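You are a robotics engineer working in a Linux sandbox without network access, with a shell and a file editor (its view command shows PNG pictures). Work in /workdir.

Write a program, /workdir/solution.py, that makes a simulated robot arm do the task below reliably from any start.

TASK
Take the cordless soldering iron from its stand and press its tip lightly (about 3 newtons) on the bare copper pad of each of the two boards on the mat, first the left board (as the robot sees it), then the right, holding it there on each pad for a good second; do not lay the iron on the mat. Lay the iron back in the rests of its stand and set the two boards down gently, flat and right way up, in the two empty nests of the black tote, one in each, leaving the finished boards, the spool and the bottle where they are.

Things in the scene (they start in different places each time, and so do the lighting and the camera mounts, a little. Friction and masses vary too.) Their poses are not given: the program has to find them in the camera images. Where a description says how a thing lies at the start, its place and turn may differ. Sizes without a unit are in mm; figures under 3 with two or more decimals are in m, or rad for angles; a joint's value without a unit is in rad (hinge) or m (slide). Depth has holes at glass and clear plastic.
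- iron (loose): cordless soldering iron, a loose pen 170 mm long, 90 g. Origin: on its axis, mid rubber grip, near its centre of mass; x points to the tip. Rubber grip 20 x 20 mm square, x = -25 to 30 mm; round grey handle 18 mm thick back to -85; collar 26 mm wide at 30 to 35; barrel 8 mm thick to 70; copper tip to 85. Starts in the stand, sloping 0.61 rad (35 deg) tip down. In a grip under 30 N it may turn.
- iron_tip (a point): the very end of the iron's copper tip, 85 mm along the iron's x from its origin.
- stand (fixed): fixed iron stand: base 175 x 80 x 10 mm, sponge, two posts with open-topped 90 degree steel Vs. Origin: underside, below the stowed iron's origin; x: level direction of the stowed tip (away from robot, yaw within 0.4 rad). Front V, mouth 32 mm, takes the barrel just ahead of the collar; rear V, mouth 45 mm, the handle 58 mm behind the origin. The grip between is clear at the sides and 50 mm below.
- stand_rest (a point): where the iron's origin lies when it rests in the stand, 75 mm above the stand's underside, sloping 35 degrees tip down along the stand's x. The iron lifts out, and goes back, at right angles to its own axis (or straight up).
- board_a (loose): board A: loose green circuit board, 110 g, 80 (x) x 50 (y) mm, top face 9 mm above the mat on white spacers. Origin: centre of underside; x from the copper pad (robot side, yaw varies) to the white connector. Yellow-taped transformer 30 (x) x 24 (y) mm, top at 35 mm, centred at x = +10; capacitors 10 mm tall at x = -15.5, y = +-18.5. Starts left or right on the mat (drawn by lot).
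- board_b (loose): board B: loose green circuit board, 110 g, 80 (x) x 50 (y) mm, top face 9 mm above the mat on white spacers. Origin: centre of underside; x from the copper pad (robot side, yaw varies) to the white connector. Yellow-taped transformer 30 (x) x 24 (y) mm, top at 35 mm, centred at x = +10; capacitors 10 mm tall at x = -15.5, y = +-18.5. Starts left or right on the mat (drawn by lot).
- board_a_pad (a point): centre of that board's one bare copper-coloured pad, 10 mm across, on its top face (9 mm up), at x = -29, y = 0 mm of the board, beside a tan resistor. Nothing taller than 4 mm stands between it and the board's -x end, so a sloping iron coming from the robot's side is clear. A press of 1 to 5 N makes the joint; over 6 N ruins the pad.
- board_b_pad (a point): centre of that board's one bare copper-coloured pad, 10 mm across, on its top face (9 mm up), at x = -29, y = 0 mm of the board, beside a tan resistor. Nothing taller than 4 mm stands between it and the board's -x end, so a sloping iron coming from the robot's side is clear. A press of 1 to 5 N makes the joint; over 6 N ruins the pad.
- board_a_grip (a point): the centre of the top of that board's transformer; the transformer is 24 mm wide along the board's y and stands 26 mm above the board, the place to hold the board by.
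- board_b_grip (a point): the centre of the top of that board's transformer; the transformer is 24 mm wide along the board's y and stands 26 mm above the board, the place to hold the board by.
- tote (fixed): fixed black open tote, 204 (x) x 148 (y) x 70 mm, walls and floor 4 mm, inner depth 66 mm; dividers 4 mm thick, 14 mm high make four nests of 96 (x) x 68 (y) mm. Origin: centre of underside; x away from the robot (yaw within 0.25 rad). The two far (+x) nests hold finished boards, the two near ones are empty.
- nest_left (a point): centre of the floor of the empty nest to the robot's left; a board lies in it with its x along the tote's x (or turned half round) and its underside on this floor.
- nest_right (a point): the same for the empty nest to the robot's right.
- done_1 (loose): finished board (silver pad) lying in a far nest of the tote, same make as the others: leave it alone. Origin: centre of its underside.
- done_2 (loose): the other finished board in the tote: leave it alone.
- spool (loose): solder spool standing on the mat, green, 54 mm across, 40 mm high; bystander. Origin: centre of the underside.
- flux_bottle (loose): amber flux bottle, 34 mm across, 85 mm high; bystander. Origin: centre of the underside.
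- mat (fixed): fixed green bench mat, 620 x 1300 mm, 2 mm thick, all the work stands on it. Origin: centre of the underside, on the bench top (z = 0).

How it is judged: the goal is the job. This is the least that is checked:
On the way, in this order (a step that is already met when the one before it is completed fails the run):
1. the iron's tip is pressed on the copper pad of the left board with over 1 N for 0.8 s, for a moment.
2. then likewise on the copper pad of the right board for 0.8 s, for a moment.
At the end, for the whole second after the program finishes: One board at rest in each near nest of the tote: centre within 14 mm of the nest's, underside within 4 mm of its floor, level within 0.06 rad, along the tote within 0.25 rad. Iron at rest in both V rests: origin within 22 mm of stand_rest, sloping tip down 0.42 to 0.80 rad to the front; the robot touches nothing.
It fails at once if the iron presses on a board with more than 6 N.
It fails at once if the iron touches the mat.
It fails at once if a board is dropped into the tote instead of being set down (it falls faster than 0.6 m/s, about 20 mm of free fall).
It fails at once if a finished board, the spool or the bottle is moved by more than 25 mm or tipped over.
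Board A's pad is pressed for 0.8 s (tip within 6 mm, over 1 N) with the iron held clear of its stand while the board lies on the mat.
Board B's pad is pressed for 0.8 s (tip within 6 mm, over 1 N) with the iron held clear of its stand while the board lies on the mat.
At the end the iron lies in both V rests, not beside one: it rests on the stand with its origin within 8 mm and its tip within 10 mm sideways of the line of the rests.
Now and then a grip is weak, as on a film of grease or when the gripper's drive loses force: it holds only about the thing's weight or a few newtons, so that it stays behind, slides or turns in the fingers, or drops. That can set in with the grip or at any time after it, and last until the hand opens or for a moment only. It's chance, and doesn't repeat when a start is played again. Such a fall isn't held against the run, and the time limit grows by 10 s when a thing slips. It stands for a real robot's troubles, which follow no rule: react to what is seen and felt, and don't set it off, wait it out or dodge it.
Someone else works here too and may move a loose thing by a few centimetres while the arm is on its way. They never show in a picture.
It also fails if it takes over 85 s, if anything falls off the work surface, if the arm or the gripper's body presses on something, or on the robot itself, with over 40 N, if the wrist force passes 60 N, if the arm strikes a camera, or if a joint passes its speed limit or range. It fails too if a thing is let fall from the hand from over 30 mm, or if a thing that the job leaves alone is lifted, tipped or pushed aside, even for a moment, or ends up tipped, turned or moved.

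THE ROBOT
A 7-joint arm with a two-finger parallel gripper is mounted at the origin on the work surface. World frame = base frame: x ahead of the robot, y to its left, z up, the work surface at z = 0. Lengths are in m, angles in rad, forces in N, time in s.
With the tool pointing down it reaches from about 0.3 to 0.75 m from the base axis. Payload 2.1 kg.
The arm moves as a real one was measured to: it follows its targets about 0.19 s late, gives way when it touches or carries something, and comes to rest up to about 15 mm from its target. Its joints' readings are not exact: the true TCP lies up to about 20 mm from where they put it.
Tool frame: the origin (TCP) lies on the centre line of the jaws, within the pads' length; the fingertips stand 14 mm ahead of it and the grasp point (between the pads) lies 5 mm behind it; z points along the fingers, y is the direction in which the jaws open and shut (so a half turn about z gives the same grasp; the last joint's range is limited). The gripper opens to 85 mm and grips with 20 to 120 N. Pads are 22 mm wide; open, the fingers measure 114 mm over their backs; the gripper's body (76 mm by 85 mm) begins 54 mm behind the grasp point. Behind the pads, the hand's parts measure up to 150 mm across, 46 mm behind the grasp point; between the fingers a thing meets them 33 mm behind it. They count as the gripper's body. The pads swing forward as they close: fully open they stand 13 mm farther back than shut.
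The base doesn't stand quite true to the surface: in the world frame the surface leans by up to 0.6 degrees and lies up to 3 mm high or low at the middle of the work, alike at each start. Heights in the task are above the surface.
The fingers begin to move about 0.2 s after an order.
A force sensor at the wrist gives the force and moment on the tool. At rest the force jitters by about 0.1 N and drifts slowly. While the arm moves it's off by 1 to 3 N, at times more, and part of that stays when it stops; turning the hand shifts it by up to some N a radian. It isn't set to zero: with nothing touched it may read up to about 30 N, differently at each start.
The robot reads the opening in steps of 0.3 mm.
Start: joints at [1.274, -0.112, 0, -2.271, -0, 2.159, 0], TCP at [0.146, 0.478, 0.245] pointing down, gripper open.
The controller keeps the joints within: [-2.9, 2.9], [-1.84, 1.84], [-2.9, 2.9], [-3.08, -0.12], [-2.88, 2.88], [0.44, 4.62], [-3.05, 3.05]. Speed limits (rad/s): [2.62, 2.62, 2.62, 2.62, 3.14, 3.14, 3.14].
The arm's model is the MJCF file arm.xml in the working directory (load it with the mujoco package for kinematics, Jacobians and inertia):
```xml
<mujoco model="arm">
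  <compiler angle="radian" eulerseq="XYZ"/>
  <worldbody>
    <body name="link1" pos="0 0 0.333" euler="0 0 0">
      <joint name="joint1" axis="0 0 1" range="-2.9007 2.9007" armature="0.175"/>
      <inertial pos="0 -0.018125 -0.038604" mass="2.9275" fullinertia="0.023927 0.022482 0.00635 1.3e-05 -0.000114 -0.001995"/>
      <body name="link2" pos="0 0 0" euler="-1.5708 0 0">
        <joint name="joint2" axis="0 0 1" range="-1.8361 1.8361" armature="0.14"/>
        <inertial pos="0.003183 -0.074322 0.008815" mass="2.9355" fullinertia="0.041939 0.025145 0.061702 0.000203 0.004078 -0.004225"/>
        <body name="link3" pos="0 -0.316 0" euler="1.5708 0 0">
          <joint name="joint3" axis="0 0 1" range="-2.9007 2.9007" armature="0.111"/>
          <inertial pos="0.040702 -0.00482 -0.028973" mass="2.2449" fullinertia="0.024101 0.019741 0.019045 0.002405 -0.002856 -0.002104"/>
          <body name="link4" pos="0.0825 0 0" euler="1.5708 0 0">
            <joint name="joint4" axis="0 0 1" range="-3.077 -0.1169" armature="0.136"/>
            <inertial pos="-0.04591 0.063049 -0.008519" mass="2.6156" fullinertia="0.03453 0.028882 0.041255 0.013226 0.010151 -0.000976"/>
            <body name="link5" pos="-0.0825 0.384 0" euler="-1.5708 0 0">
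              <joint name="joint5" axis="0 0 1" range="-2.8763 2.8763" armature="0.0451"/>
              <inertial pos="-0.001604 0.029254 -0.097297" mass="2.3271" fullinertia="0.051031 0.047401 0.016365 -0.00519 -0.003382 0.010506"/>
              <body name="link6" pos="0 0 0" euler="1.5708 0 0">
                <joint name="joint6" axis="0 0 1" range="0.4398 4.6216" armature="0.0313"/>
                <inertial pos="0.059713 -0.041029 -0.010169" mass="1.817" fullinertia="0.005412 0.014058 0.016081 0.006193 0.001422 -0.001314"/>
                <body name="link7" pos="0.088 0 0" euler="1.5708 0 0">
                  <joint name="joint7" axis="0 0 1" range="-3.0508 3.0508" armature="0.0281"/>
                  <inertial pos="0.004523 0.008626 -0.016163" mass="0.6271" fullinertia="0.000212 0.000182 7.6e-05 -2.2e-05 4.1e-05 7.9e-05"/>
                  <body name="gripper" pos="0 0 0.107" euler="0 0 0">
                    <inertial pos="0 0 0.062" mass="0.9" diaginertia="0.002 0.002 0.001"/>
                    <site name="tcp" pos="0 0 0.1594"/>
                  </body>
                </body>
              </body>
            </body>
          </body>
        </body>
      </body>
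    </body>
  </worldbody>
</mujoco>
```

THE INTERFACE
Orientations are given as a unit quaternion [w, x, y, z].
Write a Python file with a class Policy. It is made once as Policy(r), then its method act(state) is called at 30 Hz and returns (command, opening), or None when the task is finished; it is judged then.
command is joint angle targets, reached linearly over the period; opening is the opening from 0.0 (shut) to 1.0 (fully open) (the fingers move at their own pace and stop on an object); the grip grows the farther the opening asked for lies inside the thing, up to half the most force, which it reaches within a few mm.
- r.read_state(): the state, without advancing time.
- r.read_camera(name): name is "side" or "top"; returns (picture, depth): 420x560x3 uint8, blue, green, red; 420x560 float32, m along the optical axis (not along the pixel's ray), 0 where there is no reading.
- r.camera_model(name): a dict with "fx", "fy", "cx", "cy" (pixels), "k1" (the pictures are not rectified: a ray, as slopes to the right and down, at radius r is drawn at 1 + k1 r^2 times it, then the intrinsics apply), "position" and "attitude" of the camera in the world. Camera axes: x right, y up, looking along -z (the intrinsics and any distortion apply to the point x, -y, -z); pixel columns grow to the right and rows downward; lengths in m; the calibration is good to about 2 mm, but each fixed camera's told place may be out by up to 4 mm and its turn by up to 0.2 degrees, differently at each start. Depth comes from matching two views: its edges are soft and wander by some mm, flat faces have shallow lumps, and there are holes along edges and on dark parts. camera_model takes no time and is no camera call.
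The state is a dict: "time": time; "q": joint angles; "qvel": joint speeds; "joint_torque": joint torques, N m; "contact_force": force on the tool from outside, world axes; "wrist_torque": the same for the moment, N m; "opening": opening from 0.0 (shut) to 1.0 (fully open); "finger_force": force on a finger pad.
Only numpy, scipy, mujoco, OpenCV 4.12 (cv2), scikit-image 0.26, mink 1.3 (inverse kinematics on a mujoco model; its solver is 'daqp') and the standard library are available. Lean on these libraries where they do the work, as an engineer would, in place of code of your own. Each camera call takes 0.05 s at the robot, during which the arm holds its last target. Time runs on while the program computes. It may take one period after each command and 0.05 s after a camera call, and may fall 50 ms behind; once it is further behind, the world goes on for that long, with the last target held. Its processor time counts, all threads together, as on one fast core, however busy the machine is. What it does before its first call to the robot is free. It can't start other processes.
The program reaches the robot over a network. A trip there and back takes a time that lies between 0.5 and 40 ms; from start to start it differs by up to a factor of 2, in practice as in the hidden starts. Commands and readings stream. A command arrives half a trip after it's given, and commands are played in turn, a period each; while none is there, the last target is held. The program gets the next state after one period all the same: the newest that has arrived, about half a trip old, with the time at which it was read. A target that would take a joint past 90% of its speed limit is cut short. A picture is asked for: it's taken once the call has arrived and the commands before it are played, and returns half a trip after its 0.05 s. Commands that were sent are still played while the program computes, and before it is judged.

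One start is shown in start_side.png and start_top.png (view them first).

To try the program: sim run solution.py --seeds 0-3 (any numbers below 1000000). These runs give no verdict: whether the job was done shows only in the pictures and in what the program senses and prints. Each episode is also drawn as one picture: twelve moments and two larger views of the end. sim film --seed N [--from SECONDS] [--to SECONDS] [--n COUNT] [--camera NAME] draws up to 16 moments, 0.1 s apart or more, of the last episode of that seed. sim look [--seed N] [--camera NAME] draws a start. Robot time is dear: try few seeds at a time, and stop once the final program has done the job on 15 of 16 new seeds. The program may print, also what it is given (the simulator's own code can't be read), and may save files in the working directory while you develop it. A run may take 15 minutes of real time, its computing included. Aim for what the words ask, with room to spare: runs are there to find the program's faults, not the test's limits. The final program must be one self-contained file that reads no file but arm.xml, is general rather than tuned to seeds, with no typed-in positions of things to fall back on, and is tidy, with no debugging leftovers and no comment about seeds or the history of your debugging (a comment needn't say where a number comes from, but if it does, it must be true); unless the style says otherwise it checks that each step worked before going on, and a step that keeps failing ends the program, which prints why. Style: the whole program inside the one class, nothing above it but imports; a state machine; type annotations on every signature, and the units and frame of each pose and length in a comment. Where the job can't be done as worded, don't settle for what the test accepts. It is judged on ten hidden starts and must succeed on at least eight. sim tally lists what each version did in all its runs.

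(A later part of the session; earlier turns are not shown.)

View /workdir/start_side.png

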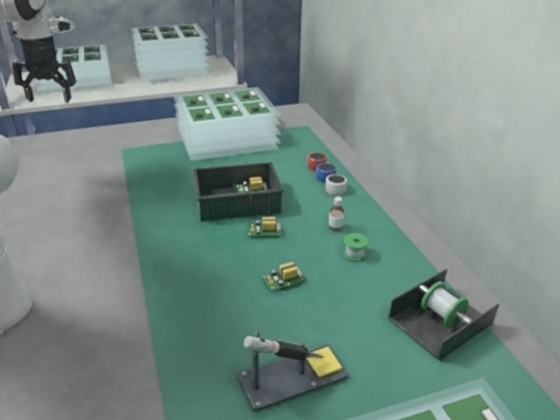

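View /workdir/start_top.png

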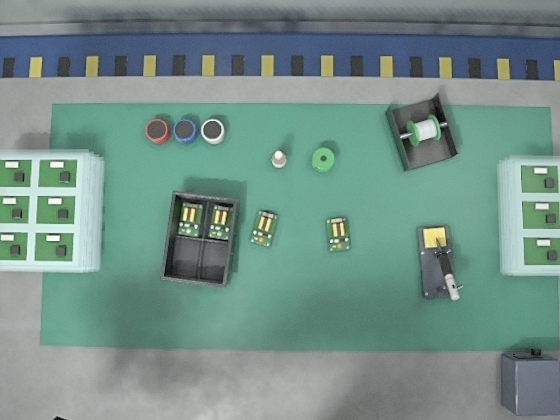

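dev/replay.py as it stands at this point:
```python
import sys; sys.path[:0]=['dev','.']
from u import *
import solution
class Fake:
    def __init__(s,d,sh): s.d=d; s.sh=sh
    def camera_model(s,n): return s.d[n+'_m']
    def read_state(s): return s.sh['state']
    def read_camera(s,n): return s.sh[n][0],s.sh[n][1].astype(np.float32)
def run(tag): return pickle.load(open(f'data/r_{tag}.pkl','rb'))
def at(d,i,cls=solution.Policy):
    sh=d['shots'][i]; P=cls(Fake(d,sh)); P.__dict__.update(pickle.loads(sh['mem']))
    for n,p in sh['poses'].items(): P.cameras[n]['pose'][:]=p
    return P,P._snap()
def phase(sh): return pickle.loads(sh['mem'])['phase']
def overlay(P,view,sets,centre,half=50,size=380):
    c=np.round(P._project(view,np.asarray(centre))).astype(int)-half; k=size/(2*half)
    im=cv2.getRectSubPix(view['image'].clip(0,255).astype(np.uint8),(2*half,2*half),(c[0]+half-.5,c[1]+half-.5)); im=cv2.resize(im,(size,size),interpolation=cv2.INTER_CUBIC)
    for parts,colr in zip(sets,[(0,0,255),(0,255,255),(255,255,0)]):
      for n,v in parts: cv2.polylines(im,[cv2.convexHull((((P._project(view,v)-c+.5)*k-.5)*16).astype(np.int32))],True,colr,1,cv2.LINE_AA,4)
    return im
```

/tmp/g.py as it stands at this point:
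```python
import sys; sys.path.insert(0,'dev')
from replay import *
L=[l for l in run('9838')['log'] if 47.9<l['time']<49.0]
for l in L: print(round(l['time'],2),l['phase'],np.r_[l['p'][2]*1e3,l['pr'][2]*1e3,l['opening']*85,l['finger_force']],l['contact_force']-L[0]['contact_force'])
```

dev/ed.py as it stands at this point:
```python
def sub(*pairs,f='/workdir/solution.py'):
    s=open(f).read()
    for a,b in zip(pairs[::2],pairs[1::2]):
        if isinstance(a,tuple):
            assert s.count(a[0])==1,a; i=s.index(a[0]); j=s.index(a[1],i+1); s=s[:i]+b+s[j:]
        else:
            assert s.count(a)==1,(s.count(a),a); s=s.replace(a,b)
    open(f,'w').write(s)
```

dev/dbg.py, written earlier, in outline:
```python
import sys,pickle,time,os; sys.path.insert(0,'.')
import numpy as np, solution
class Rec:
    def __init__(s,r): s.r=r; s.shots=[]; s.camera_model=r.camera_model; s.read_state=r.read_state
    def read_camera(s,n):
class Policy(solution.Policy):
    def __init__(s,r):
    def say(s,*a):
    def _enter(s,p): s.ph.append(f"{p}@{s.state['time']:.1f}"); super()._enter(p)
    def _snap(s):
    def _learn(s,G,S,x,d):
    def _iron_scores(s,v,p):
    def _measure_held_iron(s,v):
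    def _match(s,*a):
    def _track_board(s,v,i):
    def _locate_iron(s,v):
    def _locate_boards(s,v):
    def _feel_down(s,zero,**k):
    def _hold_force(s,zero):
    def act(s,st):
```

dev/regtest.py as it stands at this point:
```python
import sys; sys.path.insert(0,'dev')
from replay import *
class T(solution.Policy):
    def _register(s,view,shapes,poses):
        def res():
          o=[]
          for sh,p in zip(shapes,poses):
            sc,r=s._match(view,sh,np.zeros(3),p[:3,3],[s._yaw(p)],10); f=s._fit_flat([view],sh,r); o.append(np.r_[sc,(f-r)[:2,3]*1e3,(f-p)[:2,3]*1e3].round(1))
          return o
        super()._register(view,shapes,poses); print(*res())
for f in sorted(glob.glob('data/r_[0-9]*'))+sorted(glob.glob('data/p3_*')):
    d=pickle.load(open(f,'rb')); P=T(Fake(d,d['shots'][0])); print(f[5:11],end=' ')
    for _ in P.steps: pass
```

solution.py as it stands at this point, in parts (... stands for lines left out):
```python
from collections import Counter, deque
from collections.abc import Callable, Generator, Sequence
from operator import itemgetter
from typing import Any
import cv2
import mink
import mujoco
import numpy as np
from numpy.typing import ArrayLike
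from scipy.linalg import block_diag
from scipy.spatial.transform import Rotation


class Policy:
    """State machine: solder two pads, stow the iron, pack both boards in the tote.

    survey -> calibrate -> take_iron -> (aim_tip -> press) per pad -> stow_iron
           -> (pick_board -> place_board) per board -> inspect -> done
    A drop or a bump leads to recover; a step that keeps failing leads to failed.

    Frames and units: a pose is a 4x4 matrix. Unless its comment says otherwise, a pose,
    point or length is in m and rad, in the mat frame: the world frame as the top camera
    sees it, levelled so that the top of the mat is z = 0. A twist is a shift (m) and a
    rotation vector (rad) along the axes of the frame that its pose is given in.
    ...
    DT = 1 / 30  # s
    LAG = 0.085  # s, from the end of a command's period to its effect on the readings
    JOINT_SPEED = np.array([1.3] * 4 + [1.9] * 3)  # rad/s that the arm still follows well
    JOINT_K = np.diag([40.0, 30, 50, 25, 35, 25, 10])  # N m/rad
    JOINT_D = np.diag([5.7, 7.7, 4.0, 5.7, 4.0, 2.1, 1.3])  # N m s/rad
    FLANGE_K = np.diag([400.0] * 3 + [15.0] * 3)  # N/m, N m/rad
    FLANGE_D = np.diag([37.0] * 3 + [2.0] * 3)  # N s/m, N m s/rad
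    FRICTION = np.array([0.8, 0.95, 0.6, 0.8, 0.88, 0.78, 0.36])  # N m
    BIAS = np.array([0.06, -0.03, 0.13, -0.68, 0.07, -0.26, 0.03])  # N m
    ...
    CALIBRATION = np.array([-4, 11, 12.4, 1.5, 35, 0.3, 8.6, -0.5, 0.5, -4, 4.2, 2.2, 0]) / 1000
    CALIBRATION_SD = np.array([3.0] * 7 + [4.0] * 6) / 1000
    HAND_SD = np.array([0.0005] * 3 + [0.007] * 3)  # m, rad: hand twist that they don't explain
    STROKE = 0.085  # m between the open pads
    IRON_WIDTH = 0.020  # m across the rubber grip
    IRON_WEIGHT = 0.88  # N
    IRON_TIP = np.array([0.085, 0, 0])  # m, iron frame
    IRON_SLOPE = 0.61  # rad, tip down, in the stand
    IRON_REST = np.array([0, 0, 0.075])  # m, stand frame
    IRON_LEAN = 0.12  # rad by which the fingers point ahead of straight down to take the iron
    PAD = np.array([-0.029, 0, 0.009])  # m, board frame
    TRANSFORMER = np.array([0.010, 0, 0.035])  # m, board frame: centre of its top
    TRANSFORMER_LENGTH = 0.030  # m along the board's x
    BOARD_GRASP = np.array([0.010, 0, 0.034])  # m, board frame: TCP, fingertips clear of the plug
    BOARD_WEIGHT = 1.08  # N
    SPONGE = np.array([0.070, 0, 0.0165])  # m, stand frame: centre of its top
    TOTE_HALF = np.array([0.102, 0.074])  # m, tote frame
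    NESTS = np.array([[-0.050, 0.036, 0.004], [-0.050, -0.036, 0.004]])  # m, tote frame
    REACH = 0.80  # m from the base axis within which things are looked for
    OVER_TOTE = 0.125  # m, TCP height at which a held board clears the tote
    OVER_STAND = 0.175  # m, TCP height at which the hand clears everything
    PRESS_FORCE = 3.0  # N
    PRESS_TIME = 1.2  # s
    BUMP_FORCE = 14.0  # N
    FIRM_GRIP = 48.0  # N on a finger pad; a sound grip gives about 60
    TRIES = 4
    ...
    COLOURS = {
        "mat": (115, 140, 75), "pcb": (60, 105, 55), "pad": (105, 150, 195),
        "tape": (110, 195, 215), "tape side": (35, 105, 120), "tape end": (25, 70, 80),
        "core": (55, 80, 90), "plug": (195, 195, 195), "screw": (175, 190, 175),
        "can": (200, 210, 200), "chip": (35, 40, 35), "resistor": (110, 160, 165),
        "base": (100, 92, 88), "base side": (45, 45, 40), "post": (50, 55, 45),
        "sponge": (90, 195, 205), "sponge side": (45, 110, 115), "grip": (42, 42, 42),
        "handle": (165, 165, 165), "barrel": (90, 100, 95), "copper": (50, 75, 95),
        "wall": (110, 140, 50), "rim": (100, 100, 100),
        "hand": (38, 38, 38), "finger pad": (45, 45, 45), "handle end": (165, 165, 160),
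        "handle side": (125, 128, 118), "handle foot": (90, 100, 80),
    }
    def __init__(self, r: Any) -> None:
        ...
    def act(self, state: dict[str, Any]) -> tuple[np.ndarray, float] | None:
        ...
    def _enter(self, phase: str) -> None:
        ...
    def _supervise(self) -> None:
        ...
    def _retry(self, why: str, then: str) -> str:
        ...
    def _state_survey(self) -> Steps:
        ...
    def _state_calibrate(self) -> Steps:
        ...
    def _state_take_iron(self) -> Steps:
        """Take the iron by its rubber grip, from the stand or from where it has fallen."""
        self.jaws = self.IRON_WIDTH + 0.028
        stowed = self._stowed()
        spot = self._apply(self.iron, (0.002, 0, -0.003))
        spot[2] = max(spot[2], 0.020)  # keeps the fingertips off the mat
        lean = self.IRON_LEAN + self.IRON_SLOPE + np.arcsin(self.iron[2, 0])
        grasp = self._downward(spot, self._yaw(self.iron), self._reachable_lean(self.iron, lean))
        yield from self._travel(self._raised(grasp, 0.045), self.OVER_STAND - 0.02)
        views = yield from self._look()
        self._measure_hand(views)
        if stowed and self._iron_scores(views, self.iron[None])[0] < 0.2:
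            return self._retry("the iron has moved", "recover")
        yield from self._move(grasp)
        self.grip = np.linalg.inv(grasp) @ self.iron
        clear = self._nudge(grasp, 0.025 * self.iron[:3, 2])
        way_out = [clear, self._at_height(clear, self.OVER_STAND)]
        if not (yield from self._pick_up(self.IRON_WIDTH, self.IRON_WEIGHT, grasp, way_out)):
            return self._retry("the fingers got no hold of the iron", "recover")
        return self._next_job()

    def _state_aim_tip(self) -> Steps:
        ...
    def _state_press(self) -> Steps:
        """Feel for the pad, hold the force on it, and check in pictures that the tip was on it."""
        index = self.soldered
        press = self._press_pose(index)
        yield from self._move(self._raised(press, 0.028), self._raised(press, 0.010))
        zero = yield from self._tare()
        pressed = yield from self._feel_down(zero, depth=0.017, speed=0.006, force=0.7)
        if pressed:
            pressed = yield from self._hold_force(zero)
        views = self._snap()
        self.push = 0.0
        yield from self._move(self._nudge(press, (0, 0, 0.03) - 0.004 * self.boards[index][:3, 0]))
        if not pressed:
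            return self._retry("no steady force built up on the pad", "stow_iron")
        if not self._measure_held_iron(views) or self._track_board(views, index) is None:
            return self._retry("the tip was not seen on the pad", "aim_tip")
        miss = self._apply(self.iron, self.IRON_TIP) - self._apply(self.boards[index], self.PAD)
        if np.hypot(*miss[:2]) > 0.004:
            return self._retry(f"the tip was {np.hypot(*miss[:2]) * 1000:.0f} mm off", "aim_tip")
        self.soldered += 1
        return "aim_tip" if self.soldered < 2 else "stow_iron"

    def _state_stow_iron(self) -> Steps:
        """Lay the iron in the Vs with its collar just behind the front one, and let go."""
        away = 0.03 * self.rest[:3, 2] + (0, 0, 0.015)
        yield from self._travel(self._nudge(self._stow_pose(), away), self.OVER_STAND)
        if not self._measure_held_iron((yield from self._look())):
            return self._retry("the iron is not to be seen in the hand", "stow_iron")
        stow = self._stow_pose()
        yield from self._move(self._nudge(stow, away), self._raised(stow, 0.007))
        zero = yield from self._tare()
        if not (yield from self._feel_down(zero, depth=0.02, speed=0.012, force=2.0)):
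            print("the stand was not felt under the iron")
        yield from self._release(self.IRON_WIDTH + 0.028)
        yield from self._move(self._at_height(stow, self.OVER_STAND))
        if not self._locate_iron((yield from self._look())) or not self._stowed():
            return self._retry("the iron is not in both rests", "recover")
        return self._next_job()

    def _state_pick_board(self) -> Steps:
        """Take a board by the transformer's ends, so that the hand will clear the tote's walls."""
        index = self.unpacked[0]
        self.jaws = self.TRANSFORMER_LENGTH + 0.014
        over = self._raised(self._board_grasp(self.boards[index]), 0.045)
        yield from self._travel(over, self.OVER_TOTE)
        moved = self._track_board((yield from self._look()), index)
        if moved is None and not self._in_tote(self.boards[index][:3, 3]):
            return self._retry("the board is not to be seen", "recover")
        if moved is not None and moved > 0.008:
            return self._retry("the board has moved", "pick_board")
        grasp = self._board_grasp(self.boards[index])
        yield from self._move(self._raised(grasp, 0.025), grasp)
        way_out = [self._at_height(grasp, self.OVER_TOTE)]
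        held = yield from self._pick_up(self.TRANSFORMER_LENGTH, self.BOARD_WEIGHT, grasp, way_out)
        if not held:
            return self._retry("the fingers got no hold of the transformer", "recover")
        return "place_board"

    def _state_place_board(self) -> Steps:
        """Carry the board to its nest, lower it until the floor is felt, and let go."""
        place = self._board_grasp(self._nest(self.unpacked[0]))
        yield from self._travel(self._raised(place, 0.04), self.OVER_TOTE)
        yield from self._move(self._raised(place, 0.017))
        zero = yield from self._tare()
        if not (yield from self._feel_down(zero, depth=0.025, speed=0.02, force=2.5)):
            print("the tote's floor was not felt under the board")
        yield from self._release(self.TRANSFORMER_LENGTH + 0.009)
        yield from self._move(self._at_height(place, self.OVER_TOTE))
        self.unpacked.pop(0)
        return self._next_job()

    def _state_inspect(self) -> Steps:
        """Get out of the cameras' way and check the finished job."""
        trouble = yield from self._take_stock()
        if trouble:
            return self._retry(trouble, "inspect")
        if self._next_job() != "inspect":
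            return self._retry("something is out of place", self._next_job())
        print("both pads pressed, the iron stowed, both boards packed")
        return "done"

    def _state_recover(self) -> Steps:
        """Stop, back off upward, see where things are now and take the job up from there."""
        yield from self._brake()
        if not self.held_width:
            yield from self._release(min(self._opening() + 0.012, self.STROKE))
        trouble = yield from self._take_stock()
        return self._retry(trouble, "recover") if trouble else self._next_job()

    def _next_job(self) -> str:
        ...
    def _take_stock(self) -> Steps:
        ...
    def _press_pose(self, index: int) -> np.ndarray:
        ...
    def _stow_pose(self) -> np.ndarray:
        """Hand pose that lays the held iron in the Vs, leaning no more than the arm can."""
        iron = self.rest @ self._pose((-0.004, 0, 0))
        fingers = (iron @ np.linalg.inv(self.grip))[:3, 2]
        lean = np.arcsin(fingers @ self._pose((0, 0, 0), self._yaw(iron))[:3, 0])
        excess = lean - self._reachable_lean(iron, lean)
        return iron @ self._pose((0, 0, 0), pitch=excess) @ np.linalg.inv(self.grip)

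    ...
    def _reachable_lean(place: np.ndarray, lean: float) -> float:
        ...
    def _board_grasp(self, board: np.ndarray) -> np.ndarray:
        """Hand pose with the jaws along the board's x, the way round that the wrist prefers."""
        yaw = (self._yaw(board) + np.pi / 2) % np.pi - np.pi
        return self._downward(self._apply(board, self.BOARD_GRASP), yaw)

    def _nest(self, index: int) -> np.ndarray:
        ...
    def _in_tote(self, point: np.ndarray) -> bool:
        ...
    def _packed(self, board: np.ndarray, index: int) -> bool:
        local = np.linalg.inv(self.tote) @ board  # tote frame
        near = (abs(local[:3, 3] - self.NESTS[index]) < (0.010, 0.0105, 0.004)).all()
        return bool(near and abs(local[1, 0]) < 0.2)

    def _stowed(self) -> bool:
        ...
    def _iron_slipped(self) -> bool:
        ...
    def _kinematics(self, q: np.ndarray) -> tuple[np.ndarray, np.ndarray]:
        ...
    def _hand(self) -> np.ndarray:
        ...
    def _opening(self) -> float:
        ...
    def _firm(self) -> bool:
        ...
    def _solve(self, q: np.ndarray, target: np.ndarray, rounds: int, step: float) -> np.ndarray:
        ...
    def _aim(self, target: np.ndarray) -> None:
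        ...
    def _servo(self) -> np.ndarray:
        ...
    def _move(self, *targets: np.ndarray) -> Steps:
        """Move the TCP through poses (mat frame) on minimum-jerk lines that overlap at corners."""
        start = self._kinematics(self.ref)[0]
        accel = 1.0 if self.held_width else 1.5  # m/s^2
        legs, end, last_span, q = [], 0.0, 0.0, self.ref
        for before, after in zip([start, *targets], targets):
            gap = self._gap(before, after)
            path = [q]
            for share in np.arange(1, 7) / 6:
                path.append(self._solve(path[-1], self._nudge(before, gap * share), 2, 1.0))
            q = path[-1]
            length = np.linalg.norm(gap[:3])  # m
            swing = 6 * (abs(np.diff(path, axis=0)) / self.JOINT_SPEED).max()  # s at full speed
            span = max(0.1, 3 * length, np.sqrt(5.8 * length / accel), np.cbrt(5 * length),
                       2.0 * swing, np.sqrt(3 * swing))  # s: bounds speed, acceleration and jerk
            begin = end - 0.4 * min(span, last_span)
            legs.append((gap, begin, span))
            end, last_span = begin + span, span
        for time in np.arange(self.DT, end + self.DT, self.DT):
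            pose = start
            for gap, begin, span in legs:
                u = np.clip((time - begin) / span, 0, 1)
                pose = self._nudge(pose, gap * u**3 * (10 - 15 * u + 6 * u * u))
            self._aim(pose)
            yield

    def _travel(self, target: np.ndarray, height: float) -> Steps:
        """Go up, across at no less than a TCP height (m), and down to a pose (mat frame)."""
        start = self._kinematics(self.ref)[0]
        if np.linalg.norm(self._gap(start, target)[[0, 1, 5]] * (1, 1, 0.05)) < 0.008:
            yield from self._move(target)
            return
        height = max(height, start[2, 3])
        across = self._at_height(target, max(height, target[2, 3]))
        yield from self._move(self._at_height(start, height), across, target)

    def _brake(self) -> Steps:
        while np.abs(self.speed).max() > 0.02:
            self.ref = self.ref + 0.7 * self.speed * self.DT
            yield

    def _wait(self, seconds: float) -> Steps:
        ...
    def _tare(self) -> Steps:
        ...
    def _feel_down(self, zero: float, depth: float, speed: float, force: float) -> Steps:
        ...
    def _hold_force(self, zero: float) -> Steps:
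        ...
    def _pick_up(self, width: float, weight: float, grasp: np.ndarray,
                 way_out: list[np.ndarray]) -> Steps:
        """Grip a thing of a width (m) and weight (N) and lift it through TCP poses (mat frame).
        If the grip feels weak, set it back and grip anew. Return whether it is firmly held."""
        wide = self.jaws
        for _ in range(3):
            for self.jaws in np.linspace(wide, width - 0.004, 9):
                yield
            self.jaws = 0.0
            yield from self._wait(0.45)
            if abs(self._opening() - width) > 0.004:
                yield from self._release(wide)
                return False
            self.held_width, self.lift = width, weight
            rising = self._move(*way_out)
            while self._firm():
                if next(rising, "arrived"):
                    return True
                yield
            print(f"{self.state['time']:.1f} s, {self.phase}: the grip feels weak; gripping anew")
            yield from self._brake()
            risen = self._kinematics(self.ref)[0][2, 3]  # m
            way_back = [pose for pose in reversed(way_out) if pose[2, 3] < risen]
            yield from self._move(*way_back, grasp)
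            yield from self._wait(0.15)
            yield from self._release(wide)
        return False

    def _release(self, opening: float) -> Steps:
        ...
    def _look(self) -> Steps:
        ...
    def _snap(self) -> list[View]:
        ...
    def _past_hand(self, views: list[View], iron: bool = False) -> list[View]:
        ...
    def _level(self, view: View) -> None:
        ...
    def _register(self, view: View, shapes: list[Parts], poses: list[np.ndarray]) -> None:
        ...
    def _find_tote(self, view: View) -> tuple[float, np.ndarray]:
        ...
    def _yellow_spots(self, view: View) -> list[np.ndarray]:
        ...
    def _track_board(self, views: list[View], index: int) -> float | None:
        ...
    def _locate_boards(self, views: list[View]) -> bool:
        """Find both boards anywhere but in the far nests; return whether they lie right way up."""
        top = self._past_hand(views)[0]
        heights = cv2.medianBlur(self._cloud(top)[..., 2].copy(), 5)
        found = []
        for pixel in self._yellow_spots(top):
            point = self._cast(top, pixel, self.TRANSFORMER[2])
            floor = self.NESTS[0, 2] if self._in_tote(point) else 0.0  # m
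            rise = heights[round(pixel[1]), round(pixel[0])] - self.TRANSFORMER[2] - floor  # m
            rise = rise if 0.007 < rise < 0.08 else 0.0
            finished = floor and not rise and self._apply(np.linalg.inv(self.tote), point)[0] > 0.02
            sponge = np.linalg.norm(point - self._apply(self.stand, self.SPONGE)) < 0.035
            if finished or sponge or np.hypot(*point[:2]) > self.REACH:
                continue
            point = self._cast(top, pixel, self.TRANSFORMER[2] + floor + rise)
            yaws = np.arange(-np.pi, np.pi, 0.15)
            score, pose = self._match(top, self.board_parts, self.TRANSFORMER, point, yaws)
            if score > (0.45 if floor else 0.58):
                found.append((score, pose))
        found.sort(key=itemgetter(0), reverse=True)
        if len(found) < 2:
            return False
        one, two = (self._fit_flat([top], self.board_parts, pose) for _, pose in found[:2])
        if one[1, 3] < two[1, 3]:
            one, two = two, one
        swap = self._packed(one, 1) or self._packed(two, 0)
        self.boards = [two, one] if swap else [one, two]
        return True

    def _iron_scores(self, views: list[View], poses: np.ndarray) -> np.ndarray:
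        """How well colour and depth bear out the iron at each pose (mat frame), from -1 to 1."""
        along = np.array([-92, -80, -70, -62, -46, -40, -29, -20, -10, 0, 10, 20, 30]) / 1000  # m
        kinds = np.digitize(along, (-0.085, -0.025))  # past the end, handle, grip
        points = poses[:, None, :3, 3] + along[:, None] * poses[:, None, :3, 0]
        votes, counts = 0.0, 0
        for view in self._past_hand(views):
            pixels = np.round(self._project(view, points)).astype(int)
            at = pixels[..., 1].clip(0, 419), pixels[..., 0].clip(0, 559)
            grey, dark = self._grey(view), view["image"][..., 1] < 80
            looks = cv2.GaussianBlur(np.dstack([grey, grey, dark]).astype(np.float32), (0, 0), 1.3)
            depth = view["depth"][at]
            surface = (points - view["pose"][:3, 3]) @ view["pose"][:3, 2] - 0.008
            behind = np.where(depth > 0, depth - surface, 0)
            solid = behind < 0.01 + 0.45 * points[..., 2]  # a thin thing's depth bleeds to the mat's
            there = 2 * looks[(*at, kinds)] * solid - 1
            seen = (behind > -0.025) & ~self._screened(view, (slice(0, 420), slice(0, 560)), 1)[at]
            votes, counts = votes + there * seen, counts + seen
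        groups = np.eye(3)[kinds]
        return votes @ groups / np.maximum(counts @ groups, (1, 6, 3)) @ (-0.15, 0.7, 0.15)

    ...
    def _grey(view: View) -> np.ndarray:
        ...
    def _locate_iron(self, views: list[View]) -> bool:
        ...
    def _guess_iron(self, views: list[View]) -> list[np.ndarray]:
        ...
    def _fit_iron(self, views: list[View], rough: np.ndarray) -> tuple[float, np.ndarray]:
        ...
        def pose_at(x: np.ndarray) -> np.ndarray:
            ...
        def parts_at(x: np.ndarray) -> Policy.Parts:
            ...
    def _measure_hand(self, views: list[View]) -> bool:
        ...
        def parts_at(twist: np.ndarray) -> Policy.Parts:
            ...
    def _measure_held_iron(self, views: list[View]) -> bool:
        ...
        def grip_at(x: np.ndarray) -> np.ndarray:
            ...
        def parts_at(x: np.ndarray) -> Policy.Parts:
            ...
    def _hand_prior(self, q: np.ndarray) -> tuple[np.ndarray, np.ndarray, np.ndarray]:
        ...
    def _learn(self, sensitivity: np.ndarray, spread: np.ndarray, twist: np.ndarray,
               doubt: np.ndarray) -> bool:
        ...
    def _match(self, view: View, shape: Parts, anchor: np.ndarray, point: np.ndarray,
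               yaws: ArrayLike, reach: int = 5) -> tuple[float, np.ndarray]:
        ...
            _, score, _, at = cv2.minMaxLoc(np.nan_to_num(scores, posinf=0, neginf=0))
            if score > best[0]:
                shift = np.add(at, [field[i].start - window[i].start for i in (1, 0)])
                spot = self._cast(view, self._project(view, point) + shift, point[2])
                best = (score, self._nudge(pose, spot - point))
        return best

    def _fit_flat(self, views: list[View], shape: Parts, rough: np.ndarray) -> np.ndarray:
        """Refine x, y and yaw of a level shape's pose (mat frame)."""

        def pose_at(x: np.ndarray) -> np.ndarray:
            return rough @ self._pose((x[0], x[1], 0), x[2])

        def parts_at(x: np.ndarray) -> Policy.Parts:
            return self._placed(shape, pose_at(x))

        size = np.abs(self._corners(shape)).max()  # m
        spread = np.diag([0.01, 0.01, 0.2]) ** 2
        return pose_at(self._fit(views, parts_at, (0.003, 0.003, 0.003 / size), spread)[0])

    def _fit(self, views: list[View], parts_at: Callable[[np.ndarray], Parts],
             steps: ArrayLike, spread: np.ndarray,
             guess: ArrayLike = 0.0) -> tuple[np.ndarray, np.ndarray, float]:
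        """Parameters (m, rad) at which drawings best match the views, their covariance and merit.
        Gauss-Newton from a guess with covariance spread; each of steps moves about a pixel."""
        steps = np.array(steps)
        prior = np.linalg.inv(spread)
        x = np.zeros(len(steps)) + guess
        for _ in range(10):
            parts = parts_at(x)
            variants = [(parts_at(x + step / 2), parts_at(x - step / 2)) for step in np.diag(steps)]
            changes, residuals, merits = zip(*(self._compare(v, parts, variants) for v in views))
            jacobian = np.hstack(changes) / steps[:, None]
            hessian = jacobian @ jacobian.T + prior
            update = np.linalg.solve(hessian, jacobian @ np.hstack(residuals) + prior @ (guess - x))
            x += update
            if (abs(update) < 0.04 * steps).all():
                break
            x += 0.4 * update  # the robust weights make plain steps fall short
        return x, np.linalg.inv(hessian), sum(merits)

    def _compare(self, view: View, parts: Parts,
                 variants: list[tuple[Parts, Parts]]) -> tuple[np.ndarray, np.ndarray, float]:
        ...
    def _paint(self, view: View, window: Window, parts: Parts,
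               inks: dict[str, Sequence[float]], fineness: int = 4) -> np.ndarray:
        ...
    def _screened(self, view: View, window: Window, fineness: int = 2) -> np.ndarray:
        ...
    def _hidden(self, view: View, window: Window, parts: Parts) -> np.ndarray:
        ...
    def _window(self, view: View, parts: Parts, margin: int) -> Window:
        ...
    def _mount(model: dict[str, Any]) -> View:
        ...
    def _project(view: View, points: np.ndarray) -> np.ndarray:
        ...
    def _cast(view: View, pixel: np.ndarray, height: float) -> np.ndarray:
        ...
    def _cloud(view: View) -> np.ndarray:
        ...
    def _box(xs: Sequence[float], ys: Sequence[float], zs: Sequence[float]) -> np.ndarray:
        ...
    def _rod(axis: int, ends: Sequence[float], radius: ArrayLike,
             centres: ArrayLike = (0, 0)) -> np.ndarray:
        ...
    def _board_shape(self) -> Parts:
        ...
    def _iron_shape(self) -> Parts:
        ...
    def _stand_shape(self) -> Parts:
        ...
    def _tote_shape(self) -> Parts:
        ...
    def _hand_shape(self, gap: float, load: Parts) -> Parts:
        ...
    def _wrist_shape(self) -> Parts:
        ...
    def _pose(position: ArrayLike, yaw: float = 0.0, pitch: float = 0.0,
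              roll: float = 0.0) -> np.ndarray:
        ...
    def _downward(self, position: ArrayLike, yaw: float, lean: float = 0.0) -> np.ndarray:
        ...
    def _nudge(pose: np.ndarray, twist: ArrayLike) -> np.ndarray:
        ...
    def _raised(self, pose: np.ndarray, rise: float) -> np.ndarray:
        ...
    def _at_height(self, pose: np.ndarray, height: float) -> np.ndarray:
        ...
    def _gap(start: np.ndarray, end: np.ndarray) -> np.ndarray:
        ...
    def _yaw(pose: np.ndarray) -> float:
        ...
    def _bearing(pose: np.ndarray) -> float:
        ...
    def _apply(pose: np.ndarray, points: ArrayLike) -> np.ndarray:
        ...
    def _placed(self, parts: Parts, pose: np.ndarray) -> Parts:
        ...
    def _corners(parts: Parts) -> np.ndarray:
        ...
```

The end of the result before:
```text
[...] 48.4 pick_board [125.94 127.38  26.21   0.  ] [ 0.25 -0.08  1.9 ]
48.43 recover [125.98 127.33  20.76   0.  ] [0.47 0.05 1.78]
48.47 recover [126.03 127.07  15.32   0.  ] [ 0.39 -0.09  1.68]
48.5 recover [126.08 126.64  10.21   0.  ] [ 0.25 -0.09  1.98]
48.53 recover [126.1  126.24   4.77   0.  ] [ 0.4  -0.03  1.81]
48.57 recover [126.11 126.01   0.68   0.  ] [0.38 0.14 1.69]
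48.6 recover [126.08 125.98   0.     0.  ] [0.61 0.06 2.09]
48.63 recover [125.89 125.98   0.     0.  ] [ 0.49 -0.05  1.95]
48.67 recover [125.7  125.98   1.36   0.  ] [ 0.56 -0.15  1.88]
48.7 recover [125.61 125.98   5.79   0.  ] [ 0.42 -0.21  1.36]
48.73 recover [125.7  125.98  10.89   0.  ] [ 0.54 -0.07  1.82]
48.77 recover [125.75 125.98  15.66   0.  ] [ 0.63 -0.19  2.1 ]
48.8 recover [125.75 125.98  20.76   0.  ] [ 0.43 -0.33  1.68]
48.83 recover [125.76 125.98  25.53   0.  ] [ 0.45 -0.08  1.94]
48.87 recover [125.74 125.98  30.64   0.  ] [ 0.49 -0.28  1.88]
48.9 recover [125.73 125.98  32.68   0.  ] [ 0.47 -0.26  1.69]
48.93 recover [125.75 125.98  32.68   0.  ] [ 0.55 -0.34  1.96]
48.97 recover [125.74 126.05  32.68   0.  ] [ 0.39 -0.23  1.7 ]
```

```bash
cd /workdir; cat > /tmp/g.py <<'E'
import sys; sys.path.insert(0,'dev')
from replay import *
A=run(sys.argv[1])['log']; F=col(A,'contact_force'); n=np.linalg.norm(F-F[0],axis=1); i=n.argmax()
for l in A[i-int(sys.argv[2]):i+8]: print(round(l['time'],2),l['phase'],np.r_[l['p'][2]*1e3,l['pr'][2]*1e3,l['opening']*85,l['finger_force']],l['contact_force']-F[0])
E
python /tmp/g.py 9838 38
```

```text
55.62 pick_board [34.47 34.   28.25 61.32] [ 0.29 -0.11  0.53]
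55.65 pick_board [34.5  34.   28.25 61.31] [ 0.45 -0.05  0.93]
55.68 pick_board [34.49 34.   28.25 61.31] [ 0.43 -0.13  1.02]
55.72 pick_board [34.51 34.   28.25 61.31] [ 0.31 -0.05  0.74]
55.75 pick_board [34.49 34.   28.25 61.31] [ 0.23 -0.13  0.85]
55.78 pick_board [34.5  34.07 28.25 61.31] [ 0.31 -0.27  0.82]
55.82 pick_board [34.48 34.52 28.25 61.31] [0.3  0.03 0.84]
55.85 pick_board [34.49 35.63 28.25 61.31] [ 0.33 -0.04  0.81]
55.88 pick_board [34.49 37.59 28.25 61.31] [ 0.4  -0.01  0.84]
55.92 pick_board [34.59 40.51 28.25 61.18] [ 0.26 -0.06 -0.46]
55.95 pick_board [34.91 44.41 28.25 61.08] [ 0.12 -0.19 -1.98]
55.98 pick_board [35.77 49.25 28.25 61.05] [ 0.45  0.42 -2.1 ]
56.02 pick_board [37.51 54.94 28.25 61.06] [ 0.2   0.43 -2.31]
56.05 pick_board [40.35 61.34 28.59 48.79] [-0.24 -0.1  -2.92]
56.08 pick_board [44.33 65.81 29.61 15.63] [-0.57 -0.96 -2.49]
56.12 pick_board [49.51 68.95 29.61 11.98] [-0.8  -1.63 -2.97]
56.15 pick_board [55.77 71.14 29.61  9.84] [-1.27 -0.89 -2.19]
56.18 pick_board [62.69 72.68 27.91 64.43] [-1.25 -1.28 -0.19]
56.22 pick_board [69.04 73.75 27.91 64.44] [ 0.12 -1.34  1.37]
56.25 pick_board [73.68 74.5  27.91 64.44] [ 0.65 -1.    1.28]
56.28 pick_board [76.54 75.03 27.91 64.44] [-0.03 -0.73  0.84]
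56.32 pick_board [78.   75.4  27.91 64.44] [ 0.33 -0.42  0.59]
56.35 pick_board [78.45 75.65 27.91 64.44] [ 0.42 -0.35  0.06]
56.38 pick_board [78.29 75.59 27.91 64.44] [ 1.42 -0.22 -1.12]
56.42 pick_board [77.82 75.16 27.91 64.44] [ 0.52  0.12 -1.22]
56.45 pick_board [77.36 74.13 27.91 64.44] [ 0.12  0.05 -1.22]
56.48 pick_board [76.88 72.37 27.91 64.44] [-0.2  -0.02 -1.09]
56.52 pick_board [76.21 69.86 27.91 64.44] [ 0.14  0.13 -0.56]
56.55 pick_board [75.18 66.66 27.91 64.44] [-0.23 -0.05 -0.5 ]
56.58 pick_board [73.7  62.89 27.91 64.44] [-0.54 -0.07 -0.01]
56.62 pick_board [71.55 58.72 27.91 64.44] [-0.31  0.03  0.08]
56.65 pick_board [68.62 54.35 27.91 64.44] [-0.05 -0.64 -0.1 ]
56.68 pick_board [64.95 50.01 27.91 64.44] [-0.16 -0.48  0.02]
56.72 pick_board [60.7  45.91 27.91 64.44] [ 0.16 -0.17 -0.82]
56.75 pick_board [56.04 42.25 27.91 64.44] [-0.02 -0.62 -0.87]
56.78 pick_board [51.22 39.19 27.91 64.44] [ 0.38 -0.29 -0.92]
56.82 pick_board [46.49 36.84 27.91 64.44] [-0.81  0.66 -1.33]
56.85 pick_board [42.1  35.25 27.91 64.44] [ 0.43  0.43 -1.44]
56.88 pick_board [38.88 34.36 27.91 73.92] [-23.13   3.27  69.12]
56.92 pick_board [39.92 34.03 27.91 64.51] [1.21 0.21 0.01]
56.95 pick_board [40.48 34.   27.91 64.5 ] [ 0.81 -0.17 -0.99]
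56.98 pick_board [40.74 34.   27.91 64.5 ] [ 0.26 -0.19 -0.51]
57.02 pick_board [40.79 34.   27.91 64.5 ] [ 0.21 -0.04 -0.78]
57.05 pick_board [40.74 34.   27.91 64.5 ] [ 0.4  -0.05 -0.91]
57.08 pick_board [40.53 34.   27.91 64.5 ] [ 0.58 -0.29 -0.74]
57.12 pick_board [39.93 34.06 27.91 64.5 ] [ 0.62 -0.21 -0.9 ]
```

```bash
cd /workdir; python - <<'E'
import sys; sys.path.insert(0,'dev')
from ed import sub
sub(("        yield from self._move(self._nudge(stow, away), self._raised","        yield from self._move(self._at_height(stow"),
'''        if not (yield from self._set_down([self._nudge(stow, away)], stow, 0.009)):
            print("the stand was not felt under the iron")
        yield from self._release(self.IRON_WIDTH + 0.028)
''',
("        yield from self._travel(self._raised(place, 0.04)","        yield from self._release(self.TRANSFORMER_LENGTH"),
'''        if not (yield from self._set_down(self._way_over(place, self.OVER_TOTE), place, 0.018)):
            print("the tote's floor was not felt under the board")
''',
("    def _travel","    def _brake"),'''    def _way_over(self, target: np.ndarray, height: float) -> list[np.ndarray]:
        """TCP poses (mat frame) that lead up, then across at no less than a height (m)."""
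        start = self._kinematics(self.ref)[0]
        if np.linalg.norm(self._gap(start, target)[[0, 1, 5]] * (1, 1, 0.05)) < 0.008:
            return []
        height = max(height, start[2, 3])
        return [self._at_height(start, height), self._at_height(target, max(height, target[2, 3]))]

    def _travel(self, target: np.ndarray, height: float) -> Steps:
        """Go to a TCP pose (mat frame), crossing at no less than a height (m)."""
        yield from self._move(*self._way_over(target, height), target)

''',
'''            yield from self._move(*way_back, grasp)
            yield from self._wait(0.15)
            yield from self._release(wide)
        return False
''','''            if risen > grasp[2, 3] + 0.002:
                yield from self._set_down(way_back, berth, min(risen - grasp[2, 3], 0.018))
            yield from self._release(wide)
            yield from self._move(grasp)
        return False

    def _set_down(self, way: list[np.ndarray], berth: np.ndarray, margin: float) -> Steps:
        """Go by a way to a margin (m) above a TCP pose (mat frame), then sink slowly.
        Return whether the load was felt to land."""
        yield from self._move(*way, self._raised(berth, margin))
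        zero = yield from self._tare()
        speed = np.clip(margin / 0.9, 0.01, 0.02)  # m/s
        return (yield from self._feel_down(zero, depth=margin + 0.01, speed=speed, force=2.2))
''',
("                 way_out: list[np.ndarray]) -> Steps:","        wide = self.jaws"),'''                 way_out: list[np.ndarray], berth: np.ndarray) -> Steps:
        """Grip a thing of a width (m) and weight (N) at grasp and lift it by way_out. If the grip
        feels weak, set it back at berth and grip anew. All three are TCP poses, mat frame.
        Return whether the thing is firmly held."""
''',
'''        if not (yield from self._pick_up(self.IRON_WIDTH, self.IRON_WEIGHT, grasp, way_out)):''',
'''        berth = self._nudge(grasp, -self.COLLAR_ROOM * self.iron[:3, 0])
        if not (yield from self._pick_up(self.IRON_WIDTH, self.IRON_WEIGHT, grasp, way_out, berth)):''',
"self._pose((-0.004, 0, 0))","self._pose((-self.COLLAR_ROOM, 0, 0))",
"    PAD = np","    COLLAR_ROOM = 0.004  # m along the iron, left between collar and front V when laying it in\n    PAD = np",
'''        held = yield from self._pick_up(self.TRANSFORMER_LENGTH, self.BOARD_WEIGHT, grasp, way_out)
        if not held:''','''        width, weight = self.TRANSFORMER_LENGTH, self.BOARD_WEIGHT
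        if not (yield from self._pick_up(width, weight, grasp, way_out, grasp)):''',
("        yaw = (self._yaw(board) + np.pi / 2) % np.pi","    def _nest"),'''        quarter = np.copysign(np.pi / 2, board[0, 0])
        return board @ self._downward(self.BOARD_GRASP, quarter)

''',
"return bool(near and abs(local[1, 0]) < 0.2)","return bool(near and abs(local[1, 0]) < 0.2 and np.hypot(*local[2, :2]) < 0.05)",
("    def _fit_flat","    def _fit(self"),'''    def _fit_flat(self, views: list[View], shape: Parts, rough: np.ndarray,
                  tilting: bool = False) -> np.ndarray:
        """Refine x, y and yaw, and if asked the tilt, of a level shape's pose (mat frame)."""

        def pose_at(x: np.ndarray) -> np.ndarray:
            return rough @ self._pose((x[0], x[1], 0), *x[2:])

        def parts_at(x: np.ndarray) -> Policy.Parts:
            return self._placed(shape, pose_at(x))

        angles = 3 if tilting else 1
        steps = [0.003] * 2 + [0.003 / np.abs(self._corners(shape)).max()] * angles
        spread = np.diag([0.01] * 2 + [0.2] * angles) ** 2
        return pose_at(self._fit(views, parts_at, steps, spread)[0])

''',
"(self._fit_flat([top], self.board_parts, pose) for _, pose in found[:2])","(self._fit_board(top, pose) for _, pose in found[:2])",
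"    def _iron_scores",'''    def _fit_board(self, view: View, rough: np.ndarray) -> np.ndarray:
        """Pose (mat frame) of a board that may lie level or with one edge propped up."""
        level = self._fit_flat([view], self.board_parts, rough)
        tilted = self._fit_flat([view], self.board_parts, level, tilting=True)
        if np.hypot(*tilted[2, :2]) < 0.12:
            return level
        floor = self.NESTS[0, 2] * self._in_tote(level[:3, 3])  # m
        return self._at_height(tilted, max(level[2, 3], floor + abs(tilted[2, :2]) @ (0.04, 0.025)))

    def _iron_scores''',
'''        trouble = yield from self._take_stock()
        if trouble:
''','''        if self.state["time"] > self.TIME_LIMIT - 5:
            print("all steps are done, but there is no time left to inspect the tote")
            return "done"
        trouble = yield from self._take_stock()
        if trouble:
''',"    TRIES = 4\n","    TRIES = 4  # failures of one step that end the program\n    TIME_LIMIT = 85.0  # s\n",
"np.cbrt(5 * length)","np.cbrt(4 * length)","accel = 1.0 if","accel = 1.2 if",
"depth=0.017, speed=0.006","depth=0.017, speed=0.0065",
)
E
cat > dev/miss.py <<'E'
import sys; sys.path.insert(0,'dev')
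import dbg, numpy as np
class Policy(dbg.Policy):
    V=False
    def _nest(s,i):
        n=super()._nest(i)
        if s.phase=='place_board' and not s.failures.get('inspect (2 soldered, 2 packed)') and i==1:
            return n@s._pose((0.016,0,0) if s.cameras['top']['position'][0]>.51 else (0,.014,0))
        return n
    def _fit_board(s,v,r):
        o=super()._fit_board(v,r); print('   tilt',s._fit_flat([v],s.board_parts,r,True)[2,:2]*100,o[2]*100); return o
E
cat > /tmp/g3.py <<'E'
import sys; sys.path.insert(0,'dev')
from replay import *
for f in glob.glob('data/r_[0-9]*'):
  d=run(f[7:11]); P,v=at(d,-1)
  if P._locate_boards(v): print(*[P._fit_flat(v[:1],P.board_parts,b,True)[2,:2] for b in P.boards],end=' ; ')
E
python /tmp/g3.py; echo; sim run dev/miss.py --seeds 3-4
```

```text
[ 0.   -0.06] [0.01 0.01] ; [-0.01 -0.04] [0.   0.02] ; [-0.01 -0.04] [ 0.01 -0.01] ; [ 0.   -0.05] [0.   0.02] ; [-0.02 -0.07] [0.   0.02] ; [-0.01 -0.  ] [-0.  0.] ; [ 0.03 -0.05] [0.05 0.04] ; [ 0.   -0.01] [0.   0.01] ; [-0.   -0.05] [-0.    0.02] ; [-0.02 -0.07] [-0.01  0.02] ; [ 0.02 -0.02] [0.04 0.01] ; [ 0.   -0.05] [0.05 0.03] ; [-0.   -0.04] [-0.02 -0.  ] ; [0.01 0.  ] [0.02 0.02] ; [-0.01 -0.05] [-0.01  0.  ] ; [-0.03 -0.07] [0.03 0.02] ; 
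seed 3: ran (80.91 s, 3.65 s of it while the program computed)
  peaks (forces smoothed over 0.04 s; joint_speed as a share of its limit): {'wrist_N': 4.81, 'joint_speed': 0.54}; upsets: ['board_a was moved 25 mm at 2.8 s']
  printed:
      MISS [-0.7  0.1  2.6] ok=True max 3.1 last-s mean 2.9 t>1N 1.7
      MISS [-1.3  0.3  0. ] ok=True max 3.1 last-s mean 2.9 t>1N 1.7
      iron vs rest True [-2.3 -1.2  0.2 -0.1 19.  12.7]
      iron vs rest True [-1.7 -0.5 -0.2  0.   8.  -3.8]
       tilt [16.5  1.5] [17.4  1.5 98.5  1.2]
       tilt [-0.4 -6. ] [  0.    0.  100.    0.4]
      boards True [0.69, 0.67] [ 1.1 -1.2 -0.  -6.8] [21.1 -1.4  7.7  2.9]
    49.5 s, inspect (2 soldered, 1 packed): something is out of place; retrying
      iron vs rest True [-1.7 -0.5 -0.2  0.   8.1 -3.8]
       tilt [17.   1.1] [17.5  1.  98.5  1.2]
       tilt [-0.6 -5.9] [  0.    0.  100.    0.4]
      boards True [0.69, 0.67] [ 1.1 -1.2 -0.  -5.7] [19.9 -0.4  8.5  7.6]
    59.4 s, inspect (2 soldered, 1 packed): something is out of place; retrying
      iron vs rest True [-1.7 -0.5 -0.2  0.   7.7 -3.9]
       tilt [16.6  0.8] [17.8  0.9 98.4  1.2]
       tilt [-0.1 -5.8] [  0.    0.  100.    0.4]
      boards True [0.7, 0.67] [ 1.1 -1.2 -0.  -6.8] [19.9 -0.4  8.4  6. ]
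    69.2 s, inspect (2 soldered, 1 packed): something is out of place; retrying
      iron vs rest True [-1.7 -0.5 -0.2  0.   8.  -3.8]
       tilt [16.8  0.9] [16.8  0.7 98.6  1.1]
       tilt [-0.3 -5.9] [  0.    0.  100.    0.4]
      boards True [0.7, 0.67] [ 1.1 -1.2 -0.  -7.2] [19.8 -0.2  7.1  5.8]
    79.1 s, inspect (2 soldered, 1 packed): something is out of place; giving up
    survey@0.0 calibrate@0.4 take_iron@4.7 aim_tip@8.9 press@11.3 aim_tip@16.3 press@18.4 stow_iron@23.5 pick_board@30.7 place_board@35.1 pick_board@39.3 place_board@43.5 inspect@47.1 pick_board@49.5 place_board@54.4 inspect@57.0 pick_board@59.4 place_board@64.2 inspect@66.8 pick_board@69.2 place_board@74.1 inspect@76.7 failed@79.1
    tag 8380
seed 4: ran (51.08 s, 2.33 s of it while the program computed)
  peaks (forces smoothed over 0.04 s; joint_speed as a share of its limit): {'wrist_N': 4.25, 'joint_speed': 0.53}
  printed:
      MISS [-0.2 -0.1  0.4] ok=True max 3.1 last-s mean 2.8 t>1N 1.7
      MISS [-0.4  0.1  0. ] ok=True max 3.1 last-s mean 2.9 t>1N 1.5
      iron vs rest True [-1.1 -1.3  1.3 -0.1 13.8 17.9]
      iron vs rest True [ 0.5  0.1  0.2 -0.  11.5  7.4]
       tilt [ 0.4 -1.1] [  0.    0.  100.    0.4]
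       tilt [ 0.  -4.1] [  0.    0.  100.    0.4]
      boards True [0.63, 0.69] [-0.6 -1.5 -0.  23.7] [  5.4   4.8  -0.  -30.5]
    both pads pressed, the iron stowed, both boards packed
    survey@0.0 calibrate@0.3 take_iron@4.6 aim_tip@8.7 press@11.2 aim_tip@16.6 press@18.8 stow_iron@24.1 pick_board@30.6 place_board@34.9 pick_board@39.2 place_board@43.3 inspect@46.8 done@49.3
    tag 5452
seed 3 drawn, picture: /workdir/pics/film_52_3.png
seed 4 drawn, picture: /workdir/pics/film_52_4.png
2 run
```

```bash
cd /workdir; cp data/r_5452.pkl data/r_roll.pkl; cp data/r_8380.pkl data/r_pitch.pkl; cat > /tmp/g3.py <<'E'
import sys; sys.path.insert(0,'dev')
from replay import *
d=run('roll'); P,v=at(d,-1); P._locate_boards(v)
cv2.imwrite('pics/a.png',grid([overlay(P,w,S,P.boards[1][:3,3]+[0,.03,.02],36,600) for w in v for S in([],[P._placed(P.board_parts,b) for b in P.boards])],2))
print([round(l['p'][2]*1e3,1) for l in d['log'] if l['time']>44.8][:50:2])
E
python /tmp/g3.py
```

View /workdir/pics/a.png

```text
[np.float64(63.1), np.float64(55.6), np.float64(53.3), np.float64(54.5), np.float64(56.4), np.float64(57.3), np.float64(57.4), np.float64(57.3), np.float64(57.0), np.float64(56.7), np.float64(56.4), np.float64(54.9), np.float64(53.1), np.float64(52.5), np.float64(52.7), np.float64(53.3), np.float64(53.4), np.float64(53.1), np.float64(52.4), np.float64(52.1), np.float64(52.1), np.float64(52.1), np.float64(52.1), np.float64(52.5), np.float64(55.8)]
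```

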